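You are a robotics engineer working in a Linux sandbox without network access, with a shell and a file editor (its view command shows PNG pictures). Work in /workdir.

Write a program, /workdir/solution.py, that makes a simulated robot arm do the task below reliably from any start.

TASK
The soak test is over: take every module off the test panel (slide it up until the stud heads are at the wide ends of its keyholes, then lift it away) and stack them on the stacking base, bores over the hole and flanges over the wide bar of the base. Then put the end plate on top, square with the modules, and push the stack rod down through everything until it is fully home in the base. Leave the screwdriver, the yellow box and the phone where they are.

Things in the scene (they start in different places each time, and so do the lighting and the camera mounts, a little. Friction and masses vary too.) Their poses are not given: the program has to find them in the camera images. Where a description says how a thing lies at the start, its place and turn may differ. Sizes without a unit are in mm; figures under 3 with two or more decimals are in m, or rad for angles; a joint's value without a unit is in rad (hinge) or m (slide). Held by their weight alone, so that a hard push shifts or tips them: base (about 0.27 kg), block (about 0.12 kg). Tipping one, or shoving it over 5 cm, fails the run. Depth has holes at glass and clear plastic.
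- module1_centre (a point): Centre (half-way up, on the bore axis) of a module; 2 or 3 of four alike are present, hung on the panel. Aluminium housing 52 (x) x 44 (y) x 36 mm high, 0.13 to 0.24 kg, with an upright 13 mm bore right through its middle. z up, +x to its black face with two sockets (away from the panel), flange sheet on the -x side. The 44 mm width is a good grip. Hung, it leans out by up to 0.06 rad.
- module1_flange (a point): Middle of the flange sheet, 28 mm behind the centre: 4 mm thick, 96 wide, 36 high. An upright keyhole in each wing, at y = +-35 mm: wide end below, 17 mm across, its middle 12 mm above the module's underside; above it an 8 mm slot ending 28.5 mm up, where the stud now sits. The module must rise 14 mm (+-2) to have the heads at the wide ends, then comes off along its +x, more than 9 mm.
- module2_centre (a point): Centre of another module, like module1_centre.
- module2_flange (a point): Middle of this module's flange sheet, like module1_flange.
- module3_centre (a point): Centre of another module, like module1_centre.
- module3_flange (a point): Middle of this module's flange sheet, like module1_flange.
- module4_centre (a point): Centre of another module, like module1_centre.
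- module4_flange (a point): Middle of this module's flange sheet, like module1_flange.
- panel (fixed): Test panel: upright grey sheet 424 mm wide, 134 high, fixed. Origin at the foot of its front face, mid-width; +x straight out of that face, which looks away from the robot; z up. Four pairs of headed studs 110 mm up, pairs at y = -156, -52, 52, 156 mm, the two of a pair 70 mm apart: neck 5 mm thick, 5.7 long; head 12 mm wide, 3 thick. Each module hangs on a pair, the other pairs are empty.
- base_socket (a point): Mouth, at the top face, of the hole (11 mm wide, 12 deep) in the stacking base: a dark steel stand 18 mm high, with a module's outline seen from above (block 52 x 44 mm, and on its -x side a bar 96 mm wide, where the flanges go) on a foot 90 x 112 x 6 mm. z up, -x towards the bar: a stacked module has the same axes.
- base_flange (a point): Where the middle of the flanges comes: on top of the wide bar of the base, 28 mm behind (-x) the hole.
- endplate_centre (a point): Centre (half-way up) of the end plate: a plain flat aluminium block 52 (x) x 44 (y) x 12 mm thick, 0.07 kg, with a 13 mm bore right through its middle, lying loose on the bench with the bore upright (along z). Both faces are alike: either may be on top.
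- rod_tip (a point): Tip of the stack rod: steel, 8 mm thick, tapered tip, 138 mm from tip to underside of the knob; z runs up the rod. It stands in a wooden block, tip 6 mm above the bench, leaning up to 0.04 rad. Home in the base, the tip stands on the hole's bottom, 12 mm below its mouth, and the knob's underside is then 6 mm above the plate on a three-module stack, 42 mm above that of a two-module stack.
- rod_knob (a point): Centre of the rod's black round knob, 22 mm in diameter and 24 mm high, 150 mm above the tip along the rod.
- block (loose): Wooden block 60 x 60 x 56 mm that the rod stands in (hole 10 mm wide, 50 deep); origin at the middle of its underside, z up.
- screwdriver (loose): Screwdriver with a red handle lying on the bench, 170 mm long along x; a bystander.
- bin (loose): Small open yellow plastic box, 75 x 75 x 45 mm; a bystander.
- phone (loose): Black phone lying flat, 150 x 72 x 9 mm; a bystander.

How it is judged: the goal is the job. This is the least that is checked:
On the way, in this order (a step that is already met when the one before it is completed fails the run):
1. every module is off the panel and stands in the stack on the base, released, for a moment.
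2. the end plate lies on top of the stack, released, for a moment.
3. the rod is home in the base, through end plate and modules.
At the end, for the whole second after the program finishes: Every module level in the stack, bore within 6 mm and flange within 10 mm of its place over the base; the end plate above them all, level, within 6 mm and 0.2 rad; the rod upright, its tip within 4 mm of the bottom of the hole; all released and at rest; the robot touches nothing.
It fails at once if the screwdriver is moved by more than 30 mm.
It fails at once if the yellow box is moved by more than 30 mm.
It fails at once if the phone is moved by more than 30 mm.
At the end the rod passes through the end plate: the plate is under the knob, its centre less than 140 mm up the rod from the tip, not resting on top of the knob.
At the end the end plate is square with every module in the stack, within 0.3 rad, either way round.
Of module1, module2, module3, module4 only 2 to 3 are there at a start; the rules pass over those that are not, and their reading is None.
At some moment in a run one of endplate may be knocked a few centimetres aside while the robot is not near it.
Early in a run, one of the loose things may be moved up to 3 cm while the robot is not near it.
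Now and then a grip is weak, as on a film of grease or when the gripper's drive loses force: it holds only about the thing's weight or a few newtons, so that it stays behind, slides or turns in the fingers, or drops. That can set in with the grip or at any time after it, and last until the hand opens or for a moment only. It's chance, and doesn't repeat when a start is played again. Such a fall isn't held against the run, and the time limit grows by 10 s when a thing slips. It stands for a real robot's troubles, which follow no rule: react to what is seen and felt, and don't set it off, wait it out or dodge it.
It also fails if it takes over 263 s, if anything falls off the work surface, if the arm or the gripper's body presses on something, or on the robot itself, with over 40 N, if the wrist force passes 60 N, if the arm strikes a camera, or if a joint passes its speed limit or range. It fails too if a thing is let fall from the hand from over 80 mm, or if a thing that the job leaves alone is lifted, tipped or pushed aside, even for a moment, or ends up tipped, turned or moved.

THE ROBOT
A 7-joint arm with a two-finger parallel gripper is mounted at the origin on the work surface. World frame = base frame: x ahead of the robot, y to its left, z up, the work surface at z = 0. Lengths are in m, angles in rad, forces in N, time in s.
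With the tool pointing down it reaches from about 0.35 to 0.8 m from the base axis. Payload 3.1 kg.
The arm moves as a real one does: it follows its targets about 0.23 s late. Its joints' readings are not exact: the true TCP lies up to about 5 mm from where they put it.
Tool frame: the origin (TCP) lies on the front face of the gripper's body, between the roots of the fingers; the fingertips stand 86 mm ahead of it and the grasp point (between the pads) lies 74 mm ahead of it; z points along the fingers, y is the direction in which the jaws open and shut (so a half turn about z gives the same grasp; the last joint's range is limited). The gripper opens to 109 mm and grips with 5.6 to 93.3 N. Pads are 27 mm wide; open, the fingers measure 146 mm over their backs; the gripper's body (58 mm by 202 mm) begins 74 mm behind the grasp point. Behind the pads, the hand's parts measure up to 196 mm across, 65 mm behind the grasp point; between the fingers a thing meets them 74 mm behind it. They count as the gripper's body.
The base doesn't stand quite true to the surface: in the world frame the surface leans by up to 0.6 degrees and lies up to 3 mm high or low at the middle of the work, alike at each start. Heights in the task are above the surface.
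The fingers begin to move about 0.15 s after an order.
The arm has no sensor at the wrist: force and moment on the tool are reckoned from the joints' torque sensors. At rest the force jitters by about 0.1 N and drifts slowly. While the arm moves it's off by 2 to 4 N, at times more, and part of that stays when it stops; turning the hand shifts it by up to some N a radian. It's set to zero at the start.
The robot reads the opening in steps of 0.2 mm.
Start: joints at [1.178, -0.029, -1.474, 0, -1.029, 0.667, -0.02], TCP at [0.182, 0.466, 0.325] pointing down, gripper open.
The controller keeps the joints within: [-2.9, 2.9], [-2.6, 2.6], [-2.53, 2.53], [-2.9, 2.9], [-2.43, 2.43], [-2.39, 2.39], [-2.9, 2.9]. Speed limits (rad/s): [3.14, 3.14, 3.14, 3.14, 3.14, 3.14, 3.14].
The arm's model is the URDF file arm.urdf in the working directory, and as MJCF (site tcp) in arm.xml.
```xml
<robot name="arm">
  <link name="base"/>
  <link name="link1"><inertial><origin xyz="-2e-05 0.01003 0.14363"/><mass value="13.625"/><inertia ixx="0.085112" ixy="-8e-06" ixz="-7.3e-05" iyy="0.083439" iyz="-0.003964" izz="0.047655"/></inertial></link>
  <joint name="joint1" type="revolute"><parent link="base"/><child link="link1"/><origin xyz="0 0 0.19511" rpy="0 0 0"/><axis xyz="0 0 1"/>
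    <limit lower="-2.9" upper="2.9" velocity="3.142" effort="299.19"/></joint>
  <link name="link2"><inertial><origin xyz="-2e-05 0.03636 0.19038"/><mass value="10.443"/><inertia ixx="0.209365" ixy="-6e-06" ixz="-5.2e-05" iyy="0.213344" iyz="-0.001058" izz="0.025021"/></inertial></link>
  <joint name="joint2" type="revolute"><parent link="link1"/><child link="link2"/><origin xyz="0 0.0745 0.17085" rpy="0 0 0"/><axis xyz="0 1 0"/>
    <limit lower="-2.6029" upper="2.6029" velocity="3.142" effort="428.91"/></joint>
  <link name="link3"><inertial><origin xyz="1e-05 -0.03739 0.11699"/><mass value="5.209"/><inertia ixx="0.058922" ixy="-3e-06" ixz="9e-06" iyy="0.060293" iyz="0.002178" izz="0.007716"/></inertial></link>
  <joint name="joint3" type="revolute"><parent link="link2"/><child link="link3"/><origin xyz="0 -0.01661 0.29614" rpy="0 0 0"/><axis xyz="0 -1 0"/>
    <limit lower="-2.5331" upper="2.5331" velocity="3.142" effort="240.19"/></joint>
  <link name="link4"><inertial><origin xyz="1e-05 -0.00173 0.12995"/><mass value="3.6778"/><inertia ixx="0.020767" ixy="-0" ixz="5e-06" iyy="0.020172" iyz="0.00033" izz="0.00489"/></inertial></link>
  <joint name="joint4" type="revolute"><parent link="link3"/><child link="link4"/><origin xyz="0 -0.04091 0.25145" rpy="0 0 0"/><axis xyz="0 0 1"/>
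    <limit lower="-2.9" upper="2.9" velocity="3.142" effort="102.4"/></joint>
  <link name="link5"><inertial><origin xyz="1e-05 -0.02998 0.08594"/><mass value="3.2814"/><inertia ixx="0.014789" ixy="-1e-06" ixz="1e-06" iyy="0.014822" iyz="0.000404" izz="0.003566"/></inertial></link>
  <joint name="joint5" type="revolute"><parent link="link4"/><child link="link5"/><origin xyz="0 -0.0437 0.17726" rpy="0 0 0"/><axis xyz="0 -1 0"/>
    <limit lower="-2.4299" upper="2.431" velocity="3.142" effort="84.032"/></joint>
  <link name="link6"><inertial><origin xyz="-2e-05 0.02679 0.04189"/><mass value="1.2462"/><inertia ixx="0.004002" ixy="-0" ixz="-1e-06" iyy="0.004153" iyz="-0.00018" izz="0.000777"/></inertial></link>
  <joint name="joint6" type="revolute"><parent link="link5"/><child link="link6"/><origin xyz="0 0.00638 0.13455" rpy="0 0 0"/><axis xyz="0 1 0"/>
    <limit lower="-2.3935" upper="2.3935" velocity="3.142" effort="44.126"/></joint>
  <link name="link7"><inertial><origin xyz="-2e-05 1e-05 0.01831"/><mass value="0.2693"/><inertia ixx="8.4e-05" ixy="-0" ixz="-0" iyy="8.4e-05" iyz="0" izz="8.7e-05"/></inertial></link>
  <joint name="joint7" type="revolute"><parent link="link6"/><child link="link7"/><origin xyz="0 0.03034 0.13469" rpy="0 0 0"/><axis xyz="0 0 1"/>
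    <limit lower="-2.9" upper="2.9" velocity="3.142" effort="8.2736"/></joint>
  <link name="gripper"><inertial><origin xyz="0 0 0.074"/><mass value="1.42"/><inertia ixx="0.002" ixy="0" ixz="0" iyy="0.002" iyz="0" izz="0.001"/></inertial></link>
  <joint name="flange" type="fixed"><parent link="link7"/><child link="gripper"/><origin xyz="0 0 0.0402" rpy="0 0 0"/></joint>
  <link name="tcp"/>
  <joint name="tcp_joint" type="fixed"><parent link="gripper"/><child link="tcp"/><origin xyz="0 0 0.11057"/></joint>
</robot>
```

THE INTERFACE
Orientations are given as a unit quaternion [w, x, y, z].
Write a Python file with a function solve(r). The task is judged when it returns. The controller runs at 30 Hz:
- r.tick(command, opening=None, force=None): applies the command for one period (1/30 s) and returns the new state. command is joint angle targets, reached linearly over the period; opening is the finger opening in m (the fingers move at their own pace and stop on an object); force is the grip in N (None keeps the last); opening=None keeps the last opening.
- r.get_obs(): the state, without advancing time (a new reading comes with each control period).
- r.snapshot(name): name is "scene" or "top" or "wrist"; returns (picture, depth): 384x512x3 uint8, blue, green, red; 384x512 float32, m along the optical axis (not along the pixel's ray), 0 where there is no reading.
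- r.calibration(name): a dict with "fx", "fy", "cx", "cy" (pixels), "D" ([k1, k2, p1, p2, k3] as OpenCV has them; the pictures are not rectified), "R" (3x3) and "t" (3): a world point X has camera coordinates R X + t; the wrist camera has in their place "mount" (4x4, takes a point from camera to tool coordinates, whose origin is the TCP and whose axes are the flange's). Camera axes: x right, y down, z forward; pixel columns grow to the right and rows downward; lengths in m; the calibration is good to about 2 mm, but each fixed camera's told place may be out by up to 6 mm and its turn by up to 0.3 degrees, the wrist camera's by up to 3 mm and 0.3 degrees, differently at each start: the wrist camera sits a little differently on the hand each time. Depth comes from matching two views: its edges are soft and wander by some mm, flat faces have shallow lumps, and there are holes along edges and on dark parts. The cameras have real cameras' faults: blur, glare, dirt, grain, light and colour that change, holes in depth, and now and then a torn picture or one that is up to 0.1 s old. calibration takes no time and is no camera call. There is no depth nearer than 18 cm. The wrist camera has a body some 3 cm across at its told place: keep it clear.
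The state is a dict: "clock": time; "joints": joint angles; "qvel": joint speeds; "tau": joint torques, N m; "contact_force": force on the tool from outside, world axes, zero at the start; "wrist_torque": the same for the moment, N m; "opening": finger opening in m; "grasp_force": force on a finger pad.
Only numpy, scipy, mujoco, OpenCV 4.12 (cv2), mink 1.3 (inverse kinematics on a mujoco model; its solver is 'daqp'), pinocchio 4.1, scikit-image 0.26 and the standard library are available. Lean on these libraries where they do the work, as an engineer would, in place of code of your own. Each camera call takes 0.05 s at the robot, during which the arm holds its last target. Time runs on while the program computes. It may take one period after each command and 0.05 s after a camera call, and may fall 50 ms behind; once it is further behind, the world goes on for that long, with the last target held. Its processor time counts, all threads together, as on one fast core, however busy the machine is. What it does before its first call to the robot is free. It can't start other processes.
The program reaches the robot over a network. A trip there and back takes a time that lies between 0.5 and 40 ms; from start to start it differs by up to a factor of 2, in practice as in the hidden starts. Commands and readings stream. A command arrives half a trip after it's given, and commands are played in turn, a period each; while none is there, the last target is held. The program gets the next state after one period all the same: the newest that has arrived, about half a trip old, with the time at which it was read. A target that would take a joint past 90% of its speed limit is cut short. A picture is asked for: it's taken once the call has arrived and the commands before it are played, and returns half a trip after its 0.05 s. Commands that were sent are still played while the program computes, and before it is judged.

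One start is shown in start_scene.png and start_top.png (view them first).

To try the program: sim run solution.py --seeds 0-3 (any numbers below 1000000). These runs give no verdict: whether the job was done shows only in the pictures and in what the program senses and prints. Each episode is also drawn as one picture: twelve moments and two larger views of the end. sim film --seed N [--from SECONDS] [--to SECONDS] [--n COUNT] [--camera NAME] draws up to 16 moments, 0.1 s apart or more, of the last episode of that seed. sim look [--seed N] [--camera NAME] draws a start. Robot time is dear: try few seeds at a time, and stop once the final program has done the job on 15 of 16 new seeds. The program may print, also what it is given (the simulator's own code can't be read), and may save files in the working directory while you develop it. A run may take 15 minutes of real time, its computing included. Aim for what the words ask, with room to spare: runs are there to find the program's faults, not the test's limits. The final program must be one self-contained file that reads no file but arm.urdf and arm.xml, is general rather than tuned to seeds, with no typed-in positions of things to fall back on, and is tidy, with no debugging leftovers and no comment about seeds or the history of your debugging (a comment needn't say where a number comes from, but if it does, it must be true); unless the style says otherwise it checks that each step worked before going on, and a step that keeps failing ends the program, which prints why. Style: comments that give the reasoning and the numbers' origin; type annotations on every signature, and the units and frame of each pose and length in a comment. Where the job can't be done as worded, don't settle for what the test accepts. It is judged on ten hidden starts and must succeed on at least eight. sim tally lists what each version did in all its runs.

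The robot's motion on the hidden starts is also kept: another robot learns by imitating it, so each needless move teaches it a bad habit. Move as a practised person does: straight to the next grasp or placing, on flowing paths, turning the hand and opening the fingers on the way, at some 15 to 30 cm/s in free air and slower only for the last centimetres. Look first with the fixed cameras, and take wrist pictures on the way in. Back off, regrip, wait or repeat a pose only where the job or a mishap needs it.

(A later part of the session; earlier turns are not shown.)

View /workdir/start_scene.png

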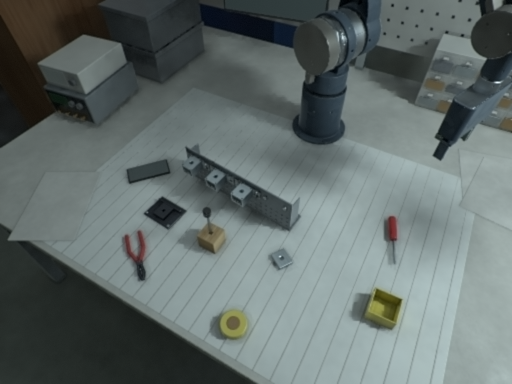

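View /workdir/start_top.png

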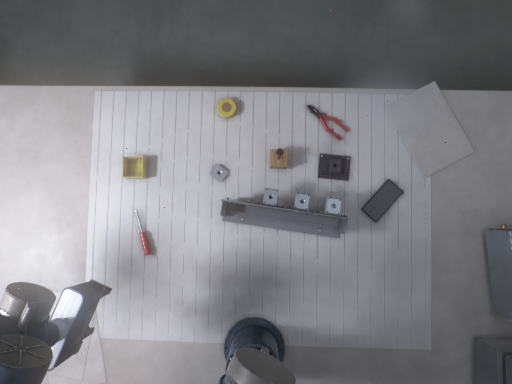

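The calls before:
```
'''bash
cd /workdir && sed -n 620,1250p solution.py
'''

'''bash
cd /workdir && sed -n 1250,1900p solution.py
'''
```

```text
    by_base: Array | None = None  # its pose in the socket's frame, if it was found beside the stack

    @property
    def boxes(self) -> Array:
        """Its boxes in the world."""
        return self.pose @ self.kind.boxes

    def missed(self, why: str) -> Trouble:
        """Mark it as lost; returns the trouble to raise."""
        self.lost = True
        return Trouble(why)


# ------------------------------------------------------------------------------ the fixed cameras
# `views` is the top camera's view, then the scene camera's.

def within_reach(points: Array) -> Array:
    """Which world points (m) lie where the arm can work."""
    radius = np.hypot(points[..., 0], points[..., 1])
    return (radius > 0.33) & (radius < 0.82) & (points[..., 0] > 0.15)


def bench_plans(views: Sequence[View], height: float) -> list[Plan]:
    """The arm's whole working area in each view, at `height` (m) above the bench."""
    return [Plan(view, (0.5, 0.0), height, 0.55, 4 * MM) for view in views]


def find_panel(scene: View) -> Array:
    """World pose of the panel: the upright sheet that most points at its height lie on."""
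    points = scene.points((scene.heights > 65 * MM) & (scene.heights < 140 * MM))
    flat = points[within_reach(points), :2]
    if len(flat) < 200:
        raise Trouble("the scene camera does not show the panel")
    best = (0, 0.0, 0.0)
    for yaw in np.arange(-np.pi / 2, np.pi / 2, 0.01):
        counts, bins = np.histogram(flat @ (np.cos(yaw), np.sin(yaw)), 200, (-0.8, 0.8))
        best = max(best, (counts.max(), yaw, bins[counts.argmax()] + 4 * MM))
    _, yaw, distance = best
    face = flat[np.abs(flat @ (np.cos(yaw), np.sin(yaw)) - distance) < 10 * MM]
    dx, dy, *middle = cv2.fitLine(face.astype(np.float32), cv2.DIST_HUBER, 0.002, 1e-4, 1e-4).ravel()
    along = (face - middle) @ (dx, dy)
    # Keep the 424 mm, plus noise, that hold most points: the rod may stand in line with the panel.
    start = max(np.percentile(along, np.arange(20)), key=lambda s: np.sum((along >= s) & (along < s + 0.44)))
    ends = np.percentile(along[(along >= start - 0.01) & (along < start + 0.45)], [1, 99])
    x, y = middle + ends.mean() * np.array([dx, dy])
    outward = np.sign(dy * x - dx * y) * np.array([dy, -dx])  # the face looks away from the robot
    return scene.level(x, y, 0.0, np.arctan2(outward[1], outward[0]))


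def find_modules(views: Sequence[View], panel: Array) -> list[Thing]:
    """The modules: at the stud pairs that have many depth points in front of them."""
    x, y, z = carry(np.linalg.inv(panel), np.vstack([view.points() for view in views])).T
    out = (x > 22 * MM) & (x < 62 * MM) & (z > 85 * MM) & (z < 140 * MM)  # clear of the sheet's depth noise
    counts = np.array([np.sum(out & (np.abs(y - slot) < 30 * MM)) for slot in SLOTS])
    slots = np.array(SLOTS)[counts > 0.4 * counts.max()]
    if not 2 <= len(slots) <= 3:
        raise Trouble(f"{len(slots)} modules are seen on the panel, where 2 or 3 should hang")
    return [Thing(MODULE, panel @ frame(y=slot) @ HUNG_AT @ HUNG_LEAN, HUNG_AT[2, 3], HUNG_LEAN, parked=True)
            for slot in slots]


def find_block(views: Sequence[View]) -> Array:
    """World pose of the middle of the wooden block's top."""
    plans = bench_plans(views, 56 * MM)
    evidence = np.mean([np.minimum(plan.surface(), plan.vivid()) for plan in plans], axis=0)
    evidence[~within_reach(plans[0].points())] = -1
    pose, score = plans[0].match(evidence, (60, 60), np.arange(0, np.pi / 2, 0.2))
    if score < 0.25:
        raise Trouble("the fixed cameras do not show the rod's block")
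    return pose


def find_base(views: Sequence[View], screens: Array) -> Array:
    """World pose of the base's socket: a dark foot of the right size, with a raised middle that
    tells it from the phone and from shadows. `screens`: world boxes that may hide parts of it."""
    plans = bench_plans(views, 6 * MM)
    evidence = np.mean([plan.darkness() for plan in plans], axis=0)
    evidence[~within_reach(plans[0].points())] = -1
    raised = cv2.blur(np.mean([plan.surface() for plan in bench_plans(views, 18 * MM)], axis=0), (9, 9))
    rough, score = plans[0].match(evidence, (90, 112), np.arange(0, np.pi, 0.2), bonus=0.3 * raised)
    if score < 0.3:
        raise Trouble("the fixed cameras do not show the stacking base")
    ways = []  # the foot's outline is the same turned by half; its screws and its hole are not
    for view in views:
        near = Plan(view, rough[:2, 3], 6 * MM, 0.09, 2 * MM)
        foot, _ = near.match(near.darkness(), (90, 112), yaw_of(rough) + np.arange(-0.2, 0.21, 0.04))
        ways.append([fit_edges(view, base_edges, foot @ frame(yaw=yaw) @ SOCKET_ON_FOOT, (4, 4, 0, 0, 0, 30), screens)
                     for yaw in (0.0, np.pi)])
    top, scene = max(zip(*ways), key=lambda fits: fits[0].score + fits[1].score)
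    # Each camera's told place is out by some mm; halfway between them is better than either.
    apart = (scene.pose - top.pose)[:3, 3]
    return shifted(top.pose, apart / 2) if np.linalg.norm(apart) < 20 * MM else top.pose


def find_plate(views: Sequence[View], taken: Array) -> Thing:
    """The end plate: a low grey step with a dark bore, outside the world boxes `taken`."""
    plans = bench_plans(views, 12 * MM)
    points = plans[0].points()
    evidence = np.mean([np.where(plan.vivid(), -1, plan.surface()) for plan in plans], axis=0)
    evidence[~within_reach(points) | inside(points, taken, 10 * MM)] = -1
    dots = np.mean([plan.dots() for plan in plans], axis=0)
    face, score = plans[0].match(evidence, (52, 44), np.arange(0, np.pi / 2, 0.3), bonus=0.4 * dots)
    if score < 0.3:
        raise Trouble("the fixed cameras do not show the end plate")
    fits = [fit_edges(views[0], plate_edges, face @ frame(z=-6 * MM, yaw=yaw), (4, 4, 0, 0, 0, 150), taken)
            for yaw in np.arange(6) * np.pi / 6]
    return Thing(PLATE, max(fits, key=lambda fit: fit.score).pose, 6 * MM)


# ------------------------------------------------------------------------------ wrist depth

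def fit_shaft(view: View, pose: Array) -> tuple[Array, int]:
    """The rod's world pose, swung about its knob onto the depth points of its shaft that lie
    within 12 mm of it, and how many points it rests on (0: too few, the pose is unchanged)."""
    local = np.linalg.inv(pose)
    points = carry(local, view.points(view.window(carry(pose, np.outer([0, -0.15], UP)), 25)))
    points = points[(np.hypot(*points[:, :2].T) < 12 * MM) & (points[:, 2] > -135 * MM) & (points[:, 2] < -35 * MM)]
    if len(points) < 40:
        return pose, 0
    # The camera sees the near half of the 8 mm shaft, on average pi/4 of the radius before its axis.
    toward = carry(local, view.eye)[:2]
    across, down = points[:, :2] - np.pi / 4 * 4 * MM * toward / np.linalg.norm(toward), points[:, 2:]
    slope = np.median(across / down, axis=0)
    for limit in (6 * MM, 5 * MM):
        keep = np.hypot(*(across - down * slope).T) < limit
        if keep.sum() < 30:
            return pose, 0
        slope = np.linalg.lstsq(down[keep], across[keep], rcond=None)[0][0]
    return pose @ frame(pitch=np.arctan(slope[0]), roll=-np.arctan(slope[1])), int(keep.sum())


def strays(view: View, known: Array, among: Array | bool = True) -> list[Array]:
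    """World points (m), cluster by cluster, of what stands on the bench outside the `known` world
    boxes, `among` some pixels. Steep steps are left out, as their depth hangs in mid-air."""
    heights = np.nan_to_num(view.heights)
    steep = cv2.morphologyEx(heights, cv2.MORPH_GRADIENT, np.ones((3, 3))) > 9 * MM
    mask = (heights > 3.5 * MM) & ~steep & among
    mask[mask] = ~inside(view.points(mask), known, 5 * MM)
    _, labels = cv2.connectedComponents(cv2.dilate(mask.astype(np.uint8), np.ones((7, 7))))
    points, labels = view.points(mask), labels[mask]
    return [points[labels == label] for label in np.flatnonzero(np.bincount(labels) > 100)]


def box_around(view: View, points: Array) -> Array:
    """The smallest upright world box on the bench that holds some world points (m)."""
    heights = view.height_of(points) / MM
    top = np.percentile(heights, 95)
    (x, y), (length, width), degrees = cv2.minAreaRect((points[heights > 0.3 * top, :2] / MM).astype(np.float32))
    return view.level(x * MM, y * MM, 0.0, np.radians(degrees)) @ box(
        (-length / 2 - 1, length / 2 + 1), (-width / 2 - 1, width / 2 + 1), (0, top))


def register(poses: Array, boxes: Array, points: Array) -> tuple[Array, Array]:
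    """Pull many world poses of a thing (its `boxes` square in its own frame) onto world points
    (m) by iterated closest points. Returns them and the share of the points that each explains."""
    centres, halves = boxes[:, None, None, :3, 3], np.diagonal(boxes, 0, 1, 2)[:, None, None, :3]
    for width in np.geomspace(15 * MM, 2 * MM, 14):
        local = (points - poses[:, None, :3, 3]) @ poses[:, :3, :3]
        beyond = np.abs(local - centres) - halves
        outside = np.maximum(beyond, 0)
        distances = np.linalg.norm(outside, axis=-1) + np.minimum(beyond.max(axis=-1), 0)
        normals = np.where(distances[..., None] > 0, outside / np.maximum(distances, 1e-9)[..., None],
                           beyond == beyond.max(axis=-1, keepdims=True)) * np.sign(local - centres)
        normal = np.take_along_axis(normals, distances.argmin(axis=0)[None, ..., None], axis=0)[0]
        distance = distances.min(axis=0)[..., None]
        rows = np.concatenate([normal, np.cross(local, normal)], axis=-1)
        weighted = np.swapaxes(rows / (1 + (distance / width) ** 2), 1, 2)
        step = np.linalg.solve(weighted @ rows + np.diag([1, 1, 1, 1e-3, 1e-3, 1e-3]), weighted @ distance)[..., 0]
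        change = np.tile(np.eye(4), (len(poses), 1, 1))
        change[:, :3, :3], change[:, :3, 3] = Rotation.from_rotvec(step[:, 3:]).as_matrix(), step[:, :3]
        poses = poses @ change
    return poses, np.mean(1 / (1 + (distance[..., 0] / (3 * MM)) ** 2), axis=1)


def recognise(view: View, kind: Kind, points: Array, solids: Array) -> Fit | None:
    """A thing of some kind, lying in any way, in a cluster of world points (m); None if it is
    something else. Depth proposes poses, and the picture's edges decide between them. `solids`
    are the world boxes of all else."""
    random = np.random.default_rng(0)
    points = random.choice(points, 100)
    body = np.vstack([carry(part, random.uniform(-0.9, 0.9, (60, 3))) for part in kind.boxes])

    def rated(poses: Array) -> tuple[Array, Array]:
        """Registered poses and their merit: less where the camera sees through the thing, and
        where it would be inside something else."""
        poses, explained = register(poses, kind.boxes, points)
        world = body @ np.swapaxes(poses[:, :3, :3], 1, 2) + poses[:, None, :3, 3]
        heights = view.height_of(world)
        seen = cv2.remap(view.heights, view.pixels(world).astype(np.float32), None, cv2.INTER_NEAREST,
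                         borderValue=np.nan)
        wrong = (seen < heights - 4 * MM) | (heights < -2 * MM) | inside(world, solids, -1.5 * MM)
        return poses, explained - 2 * wrong.mean(axis=1)

    poses = np.tile(np.eye(4), (500, 1, 1))
    poses[:, :3, :3] = Rotation.random(len(poses), random).as_matrix()
    poses[:, :3, 3] = points.mean(axis=0) - kind.top * UP - poses[:, :3, :3] @ body.mean(axis=0)
    poses, merit = rated(poses)
    # Depth may mistake which end a module's flange is on, so the best go on both ways round.
    halves = np.array([frame(), frame(yaw=np.pi)])[:2 if kind is MODULE else 1]
    poses, merit = rated((poses[np.argsort(-merit)[:16:2], None] @ halves).reshape(-1, 4, 4))
    model = module_outline if kind is MODULE else kind.edges
    fits = [(fit_edges(view, model, pose, (2, 2, 1, 25, 25, 80), solids), worth)
            for pose, worth in zip(poses, merit) if worth > max(0.35, merit.max() - 0.25)]
    best = max((replace(fit, score=fit.score + worth / 2) for fit, worth in fits if fit.support > SUPPORT),
               key=lambda fit: fit.score, default=None)
    if best and kind is MODULE:  # a side without marks scores what chance gives
        best.pose = max(best.pose, best.pose @ frame(roll=np.pi),
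                        key=lambda pose: fit_edges(view, module_marks, pose, (1, 1, 1, 0, 0, 0), solids).score or 0.25)
    return best


def bare_spots(view: View, near: Array) -> list[Array]:
    """Level world frames on the widest patches of bare bench about a world point (m)."""
    plan = Plan(view, near, 6 * MM, 0.25, 5 * MM)
    points = plan.points()
    bare = cv2.medianBlur(np.uint8(plan.surface() < -0.5), 5) * within_reach(points)
    width = cv2.distanceTransform(np.pad(bare, 1), cv2.DIST_L2, 3)[1:-1, 1:-1] * plan.cell
    # A module reaches 57 mm from its centre; past 90 mm, nearness counts for more than room.
    merit = np.where(width > 60 * MM, np.minimum(width, 90 * MM) - 0.1 * np.linalg.norm(points - near, axis=2), -1)
    spots = []
    while len(spots) < 4 and merit.max() > -1:
        point = points.reshape(-1, 3)[merit.argmax()]
        spots.append(view.level(point[0], point[1], 0.0))
        merit[np.linalg.norm(points - point, axis=2) < 80 * MM] = -1
    return spots


# ------------------------------------------------------------------------------ the arm

PERIOD = 1 / 30  # s
# Speeds (m/s): in free air, on the way in, in its last 3 cm, and to touch down. Meeting something
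# hard was measured to give 14 N per cm/s; at CLOSE a picture 0.1 s old misleads by only 4.5 mm.
FAST, NEAR, CLOSE, CREEP = 0.26, 0.09, 0.045, 0.012
TURN_RATE = 1.2  # rad/s of the hand


def smoothing_weights() -> Array:
    """Weights of the last waypoints, newest first, that make the command: a 0.3 s bell, which
    rounds corners and ramps speeds, led by 0.09 s to undo most of the 0.13 s first-order part of
    the arm's lag (fitted to its joint readings)."""
    bell = np.hanning(11) / np.hanning(11).sum()
    return bell + 0.09 / PERIOD * np.diff(bell, prepend=0.0)


def coordinates(hand: Array) -> Array:
    """The arguments of `frame` for one or many world poses of the hand, with the yaw within half
    a turn of the arm's own heading, so that no leg winds the last joint through its stop."""
    result, heading = unframe(hand), np.arctan2(hand[..., 1, 3], hand[..., 0, 3])
    result[..., 3] = heading + (result[..., 3] - heading + np.pi) % (2 * np.pi) - np.pi
    return result


def turning(start: Array, end: Array) -> Array:
    """How far (rad) the hand turns between world poses (broadcast)."""
    return np.linalg.norm((coordinates(end) - coordinates(start))[..., 3:], axis=-1)


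class Arm:
    """Streams the hand along a queue of straight legs, which may be changed at any time."""

    def __init__(self, robot: Any, model: mujoco.MjModel) -> None:
        self.robot = robot
        self.state = robot.get_obs()
        self.scratch, self.target = mink.Configuration(model), mink.Configuration(model)
< truncated lines 265-390 >
...  grip: Grip
    spare: float = SPARES[0]  # m
    tight: bool = False  # the hand has little room where it takes the thing
    turn: float = 0.0  # rad about z on the stack
    spot: Array | None = None  # or else a world pose off the stack, to take it again from there
    cost: float = np.inf  # in rad of turning


def crowding(hands: Array, openings: Array, around: Array, bench: Array) -> Array:
    """The cost (rad) of too little room for the hand at many world poses and openings (m) among
    the world boxes `around` and over the `bench`; infinite if it doesn't fit."""
    shut = hand_boxes(0.0)
    boxes = hands[:, None] @ (shut + np.reshape(openings, (-1, 1, 1, 1)) * (hand_boxes(1.0) - shut))
    gaps = room(boxes, np.concatenate([bench, around]))
    fingers, body = gaps[:, :2].min(axis=1), gaps[:, 2:].min(axis=1)
    # The fingers are meant to come close to things; their boxes' sharp corners may graze the bench.
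    # The rest should have 16 mm, as the fixed cameras may be out by half that, and must have 5 mm.
    fits = (fingers[:, 0] > -1 * MM) & (fingers[:, 1:] > 1 * MM).all(axis=1) & (body > 5 * MM).all(axis=1)
    cost = np.sum(np.maximum(16 * MM - body[:, 1:], 0) ** 2 + np.maximum(6 * MM - fingers[:, 1:], 0) ** 2, axis=1)
    return np.where(fits, cost / (6 * MM) ** 2, np.inf)


class Job:
    """What the robot knows of the bench, and the steps of the work."""

    def __init__(self, robot: Any, arm: Arm) -> None:
        self.arm = arm
        arm.calibrate_camera()
        views = [self.fixed_view(robot, name) for name in ("top", "scene")]
        self.scene = views[1]
        # World poses: the foot of the panel's face, the base's socket, the middle of the block's top.
        self.panel = find_panel(views[1])
        self.modules = find_modules(views, self.panel)
        self.base = find_base(views, np.concatenate([self.panel @ PANEL_BOXES, *(m.boxes for m in self.modules)]))
        self.block = find_block(views)
        self.plate = find_plate(views, np.concatenate([self.panel @ PANEL_BOXES, self.base @ BASE_BOXES]))
        self.rod = Thing(ROD, views[0].level(*self.block[:2, 3], 156 * MM, yaw_of(self.base)), 156 * MM, parked=True)
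        self.clutter = np.empty((0, 4, 4))  # world boxes of other things, as last seen from the wrist
        self.spots: list[Array] = []  # world frames on bare bench, as last seen from the wrist
        self.stack: list[Thing] = []  # what is in place, from the bottom
        self.held: Thing | None = None
        self.in_hand = np.eye(4)  # the held thing in the hand frame
        self.closed = 0.0  # m: the opening at which the fingers took it
        self.weakened = False  # the grip's force has sagged since it was last seen
        self.slipped = False  # it may no longer sit as `in_hand` has it
        self.move = Move(MODULE.grips[0])  # for the thing in work
        self.snags = 0  # how often the rod has stopped short
        self.boxed_in: Thing | None = None  # a fallen thing that the stack keeps the hand from

    @staticmethod
    def fixed_view(robot: Any, name: str) -> View:
        """A fixed camera's view. Its heights are out by up to 10 mm, while the bench is within
        3 mm of z = 0 at the middle of the work, so the camera is moved to put it there."""
        calibration, shot = robot.calibration(name), robot.snapshot(name)
        lens, world_in_camera = Lens(calibration), np.eye(4)
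        world_in_camera[:3] = np.column_stack([calibration["R"], calibration["t"]])
        told = View(shot, lens, np.linalg.inv(world_in_camera))
        return View(shot, lens, shifted(told.pose, told.height_of(np.array([0.55, 0.0, 0.0])) * UP))

    # ---- what is where

    def obstacles(self, *without: Thing | None) -> Array:
        """World boxes of everything known to stand on the bench, but for some things."""
        things = [thing for thing in (*self.modules, self.plate, self.rod) if not (thing.lost or thing in without)]
        return np.concatenate([self.panel @ PANEL_BOXES, [self.block @ BLOCK_BOX], self.base @ BASE_BOXES,
                               *(thing.boxes for thing in things)])

    def bench(self, height: float, over: Array) -> Array:
        """The bench as one world box, lying `height` (m) under a world pose."""
        level = shifted(self.base, (over - self.base)[:3, 3])
        return (level @ frame(z=-height) @ BENCH_BOX)[None]

    def seat(self, thing: Thing, turn: float = 0.0) -> Array:
        """World pose that a thing is to have on the stack as it stands."""
        if thing.kind is ROD:  # the tip is 150 mm under the knob's centre and goes 12 mm into the base
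            return self.base @ frame(z=138 * MM, yaw=turn)
        under = [*self.stack, thing].index(thing)
        return self.base @ frame(z=under * 36 * MM + thing.kind.top, yaw=turn)

    def screens(self, hand: Array, *things: Thing) -> Array:
        """World boxes that block the wrist camera: the hand at a world pose, its load, some things."""
        load = [hand @ self.in_hand @ self.held.kind.boxes] if self.held else []
        return np.concatenate([hand @ hand_screens(self.arm.state["opening"]), *load,
                               *(thing.boxes for thing in things)])

    def best_fit(self, view: View, model: Model, starts: Iterable[Array], spread: Sequence[float],
                 screens: Array) -> Array | None:
        """The world pose from the first of `starts` that gives a sure fit, or else the best fair
        one. Blur makes outlines look a little too large or small, so a fit may change the height;
        it is then slid along the line of sight back to the start's, which depth knows better."""
        fits = []
        for start in starts:
            self.step()  # the arm keeps going between the pieces of the computing
            fits.append(fit_edges(view, model, start, spread, screens))
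            if fits[-1].support > 0.7:
                break
        best = fits[-1] if fits[-1].support > 0.7 else max(fits, key=lambda fit: fit.score)
        sight = best.pose[:3, 3] - view.eye
        back = sight * ((start - best.pose)[:3, 3] @ view.normal) / (sight @ view.normal)
        return shifted(best.pose, back) if best.support > SUPPORT else None

    def move_base(self, pose: Array) -> None:
        """Take a new world pose for the base, and for the stack with it."""
        for thing in self.stack:
            thing.pose = pose @ np.linalg.inv(self.base) @ thing.pose
        self.base = pose

    def see_base(self, view: View, hand: Array, *on_it: Thing) -> bool:
        """Find the base in a wrist picture; it may have been moved by 3 cm."""
        def starts() -> Iterable[Array]:
            """Where it was, then where the picture has its dark foot."""
            yield view.level(*self.base[:2, 3], 18 * MM, yaw_of(self.base))
            plan = Plan(view, self.base[:2, 3], 6 * MM, 0.12, 2.5 * MM)
            blocked = hidden(plan.points().reshape(-1, 3), view.eye, screens).reshape(plan.size, -1)
            evidence = np.where(blocked, 0, (plan.darkness() + np.sign(plan.surface())) / 2)
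            foot, _ = plan.match(evidence, (90, 112), yaw_of(self.base) + np.arange(-0.4, 0.41, 0.08))
            yield foot @ SOCKET_ON_FOOT

        screens = self.screens(hand, *self.stack, *on_it)
        pose = self.best_fit(view, base_edges, starts(), (2.5, 2.5, 1.5, 0, 0, 30), screens)
        if pose is not None:
            self.move_base(pose)
        return pose is not None

    def see_resting(self, view: View, hand: Array, thing: Thing) -> bool:
        """Find a thing near where it is thought to rest, at the same height and lean."""
        hanging = thing.kind is MODULE and thing.parked

        def starts() -> Iterable[Array]:
            """Level frames: where it was, then where depth has a top of its size."""
            yaw = yaw_of(thing.pose @ np.linalg.inv(thing.lean))
            yield view.level(*thing.pose[:2, 3], thing.height, yaw)
            if thing.kind is not ROD and thing.lean[2, 2] > 0.99:
                loose = thing.kind is PLATE  # it may have been knocked aside and spun
                plan = Plan(view, thing.pose[:2, 3], thing.height + thing.kind.top, 0.11 if loose else 0.055, 2 * MM)
                turns = np.arange(-1.5, 1.6, 0.15) if loose else (0.0,) if hanging else np.arange(-0.3, 0.31, 0.1)
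                face, _ = plan.match(plan.surface(), (52, 44), yaw + np.array(turns), bore=13)
                for quarter in (0.0, np.pi / 2) if loose else (0.0,):
                    yield face @ frame(z=-thing.kind.top, yaw=quarter)

        spread = (2.5, 2.5, 1, 0, 10, 20) if hanging else (2.5, 2.5, 1, 0, 0, 50)
        stand = self.best_fit(view, rebased(thing.kind.edges, thing.lean), starts(), spread,
                              self.screens(hand, *(self.stack if thing is self.rod else [self.rod])))
        if stand is None:
            return False
        if hanging:  # what corrects one module's place corrects the panel's and the others'
            slot = min(SLOTS, key=lambda y: abs((np.linalg.inv(self.panel) @ stand)[1, 3] - y))
            panel = view.level(*stand[:2, 3], HUNG_AT[2, 3], yaw_of(stand)) @ np.linalg.inv(frame(y=slot) @ HUNG_AT)
            for module in self.modules:
                if module.parked:
                    module.pose = panel @ np.linalg.inv(self.panel) @ module.pose
            self.panel = panel
        thing.pose = stand @ thing.lean
        return True

    def see_block(self, view: View, hand: Array) -> bool:
        """Find the wooden block in a wrist picture; it may have been moved by 3 cm."""
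        def starts() -> Iterable[Array]:
            """Where it was, then where depth has its top."""
            yield view.level(*self.block[:2, 3], 56 * MM, yaw_of(self.block))
            plan = Plan(view, self.block[:2, 3], 56 * MM, 0.09, 2 * MM)
            yield plan.match(plan.surface(), (60, 60), np.arange(0, np.pi / 2, 0.13))[0]

        block = self.best_fit(view, block_edges, starts(), (2.5, 2.5, 1, 0, 0, 50), self.screens(hand))
        if block is not None:
            self.block = block
        return block is not None

    def see_parked_rod(self, view: View, hand: Array) -> bool:
        """Find the rod in its block. Leaning, it touches the 50 mm hole at both ends, so its axis
        crosses the hole's middle, 125 mm under the knob's centre."""
        if not self.see_block(view, hand):
            return False
        pivot = view.level(*carry(self.block, -25 * MM * UP)[:2], 31 * MM, yaw_of(self.base))
        swung = self.best_fit(view, rebased(rod_edges, frame(z=125 * MM)), [pivot], (0, 0, 0, 25, 25, 0),
                              np.concatenate([self.screens(hand), [self.block @ BLOCK_BOX]]))
        if swung is not None:
            self.rod.pose, self.rod.height = swung @ frame(z=125 * MM), 156 * MM
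        return swung is not None

    def see_pinned_rod(self, view: View) -> bool:
        """Find the rod standing in the stack, home or not, by the depth of its knob's top."""
        points = view.points(view.window(carry(self.base, np.outer([0.1, 0.3], UP)), 30))
        x, y, z = carry(np.linalg.inv(self.base), points).T
        knob = points[(np.hypot(x, y) < 14 * MM) & (z > 135 * MM) & (z < 290 * MM)]
        if len(knob) < 60:
            return False
        heights = view.height_of(knob)
        top = np.median(heights[heights > np.percentile(heights, 80) - 3 * MM])
        self.rod.height, self.rod.lean = float(top) - ROD.top, frame()
        self.rod.pose = view.level(*self.seat(self.rod)[:2, 3], self.rod.height, yaw_of(self.base))
        return True

    def misfit(self, view: View, hand: Array, thing: Thing) -> float:
        """How far (m) a wrist picture shows a released thing from its seat, a turn counted at the
        flange; infinite if the thing does not stand level on the stack."""
        on_base = np.linalg.inv(self.base) @ thing.pose
        self.see_base(view, hand, thing)
        thing.pose, seat = self.base @ on_base, self.seat(thing)
        if thing.kind is ROD:
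            return abs(thing.height - 156 * MM) if self.see_pinned_rod(view) else np.inf
        thing.height, thing.lean = 18 * MM + (np.linalg.inv(self.base) @ seat)[2, 3], frame()
        outlined = self.see_resting(view, hand, thing)
        # From above a module's outline is the plate's, so depth has to confirm the top's height.
        # If the edges are too faint, depth alone has to show it where it was last known.
        top = Plan(view, thing.pose[:2, 3], thing.height + thing.kind.top, 18 * MM, 1 * MM)
        proud = top.draw(view.heights) - top.height
        there, under = np.mean(np.abs(proud) < 4.5 * MM), np.mean(proud < -4.5 * MM)
        if there < 0.12 or under > (0.6 if outlined else 0.2) * there:
            return np.inf
        turn = min(angle_between(thing.pose, self.seat(thing, turn)) for turn in thing.kind.turns)
        return max(np.linalg.norm((np.linalg.inv(seat) @ thing.pose)[:2, 3]), 28 * MM * turn)

    def see_clutter(self, view: View, hand: Array) -> None:
        """Note the other things in a wrist picture."""
        clusters = strays(view, np.concatenate([self.obstacles(self.held), self.screens(hand)]))
        self.clutter = np.reshape([box_around(view, points) for points in clusters], (-1, 4, 4))

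    def see_panel(self, view: View, hand: Array) -> None:
        """Correct the panel's distance by the depth of its face near the hand, under any modules."""
        local = np.linalg.inv(self.panel)
        x, y, z = carry(local, view.points(np.s_[::2, ::2])).T
        face = (np.abs(x) < 9 * MM) & (z > 30 * MM) & (z < 80 * MM) & (np.abs(y - (local @ hand)[1, 3]) < 0.12)
        if face.sum() > 100 and (local @ view.pose)[0, 3] > 40 * MM:
            self.panel = self.panel @ frame(np.median(x[face]))

    def plate_is_gone(self) -> bool:
        """Whether the scene camera finds the stack's top the plate's 12 mm too low. On the hung
        modules' tops it read 2.4 mm low, give or take 1.7, in recorded pictures."""
        view = View(self.arm.robot.snapshot("scene"), self.scene.lens, self.scene.pose)
        top = self.seat(self.plate) @ frame(z=PLATE.top)
        points = view.points(view.window(top[None, :3, 3], 30))
        proud = view.height_of(points) - (len(self.modules) * 36 + 30) * MM
        proud = proud[(np.linalg.norm(points[:, :2] - top[:2, 3], axis=1) < 17 * MM) & (np.abs(proud + 6 * MM) < 22 * MM)]
        return len(proud) > 25 and np.median(proud) < -8.5 * MM

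    def fit_load(self, view: View, hand: Array, start: Array, spread: Sequence[float]) -> Fit:
        """Fit the held thing from a pose in the hand frame, with a spread along and about the
        hand's axes. The result too is in the hand frame."""
        self.step()
        fit = fit_edges(view, rebased(self.held.kind.edges, start), hand, spread,
                        hand @ hand_screens(self.arm.state["opening"]))
```

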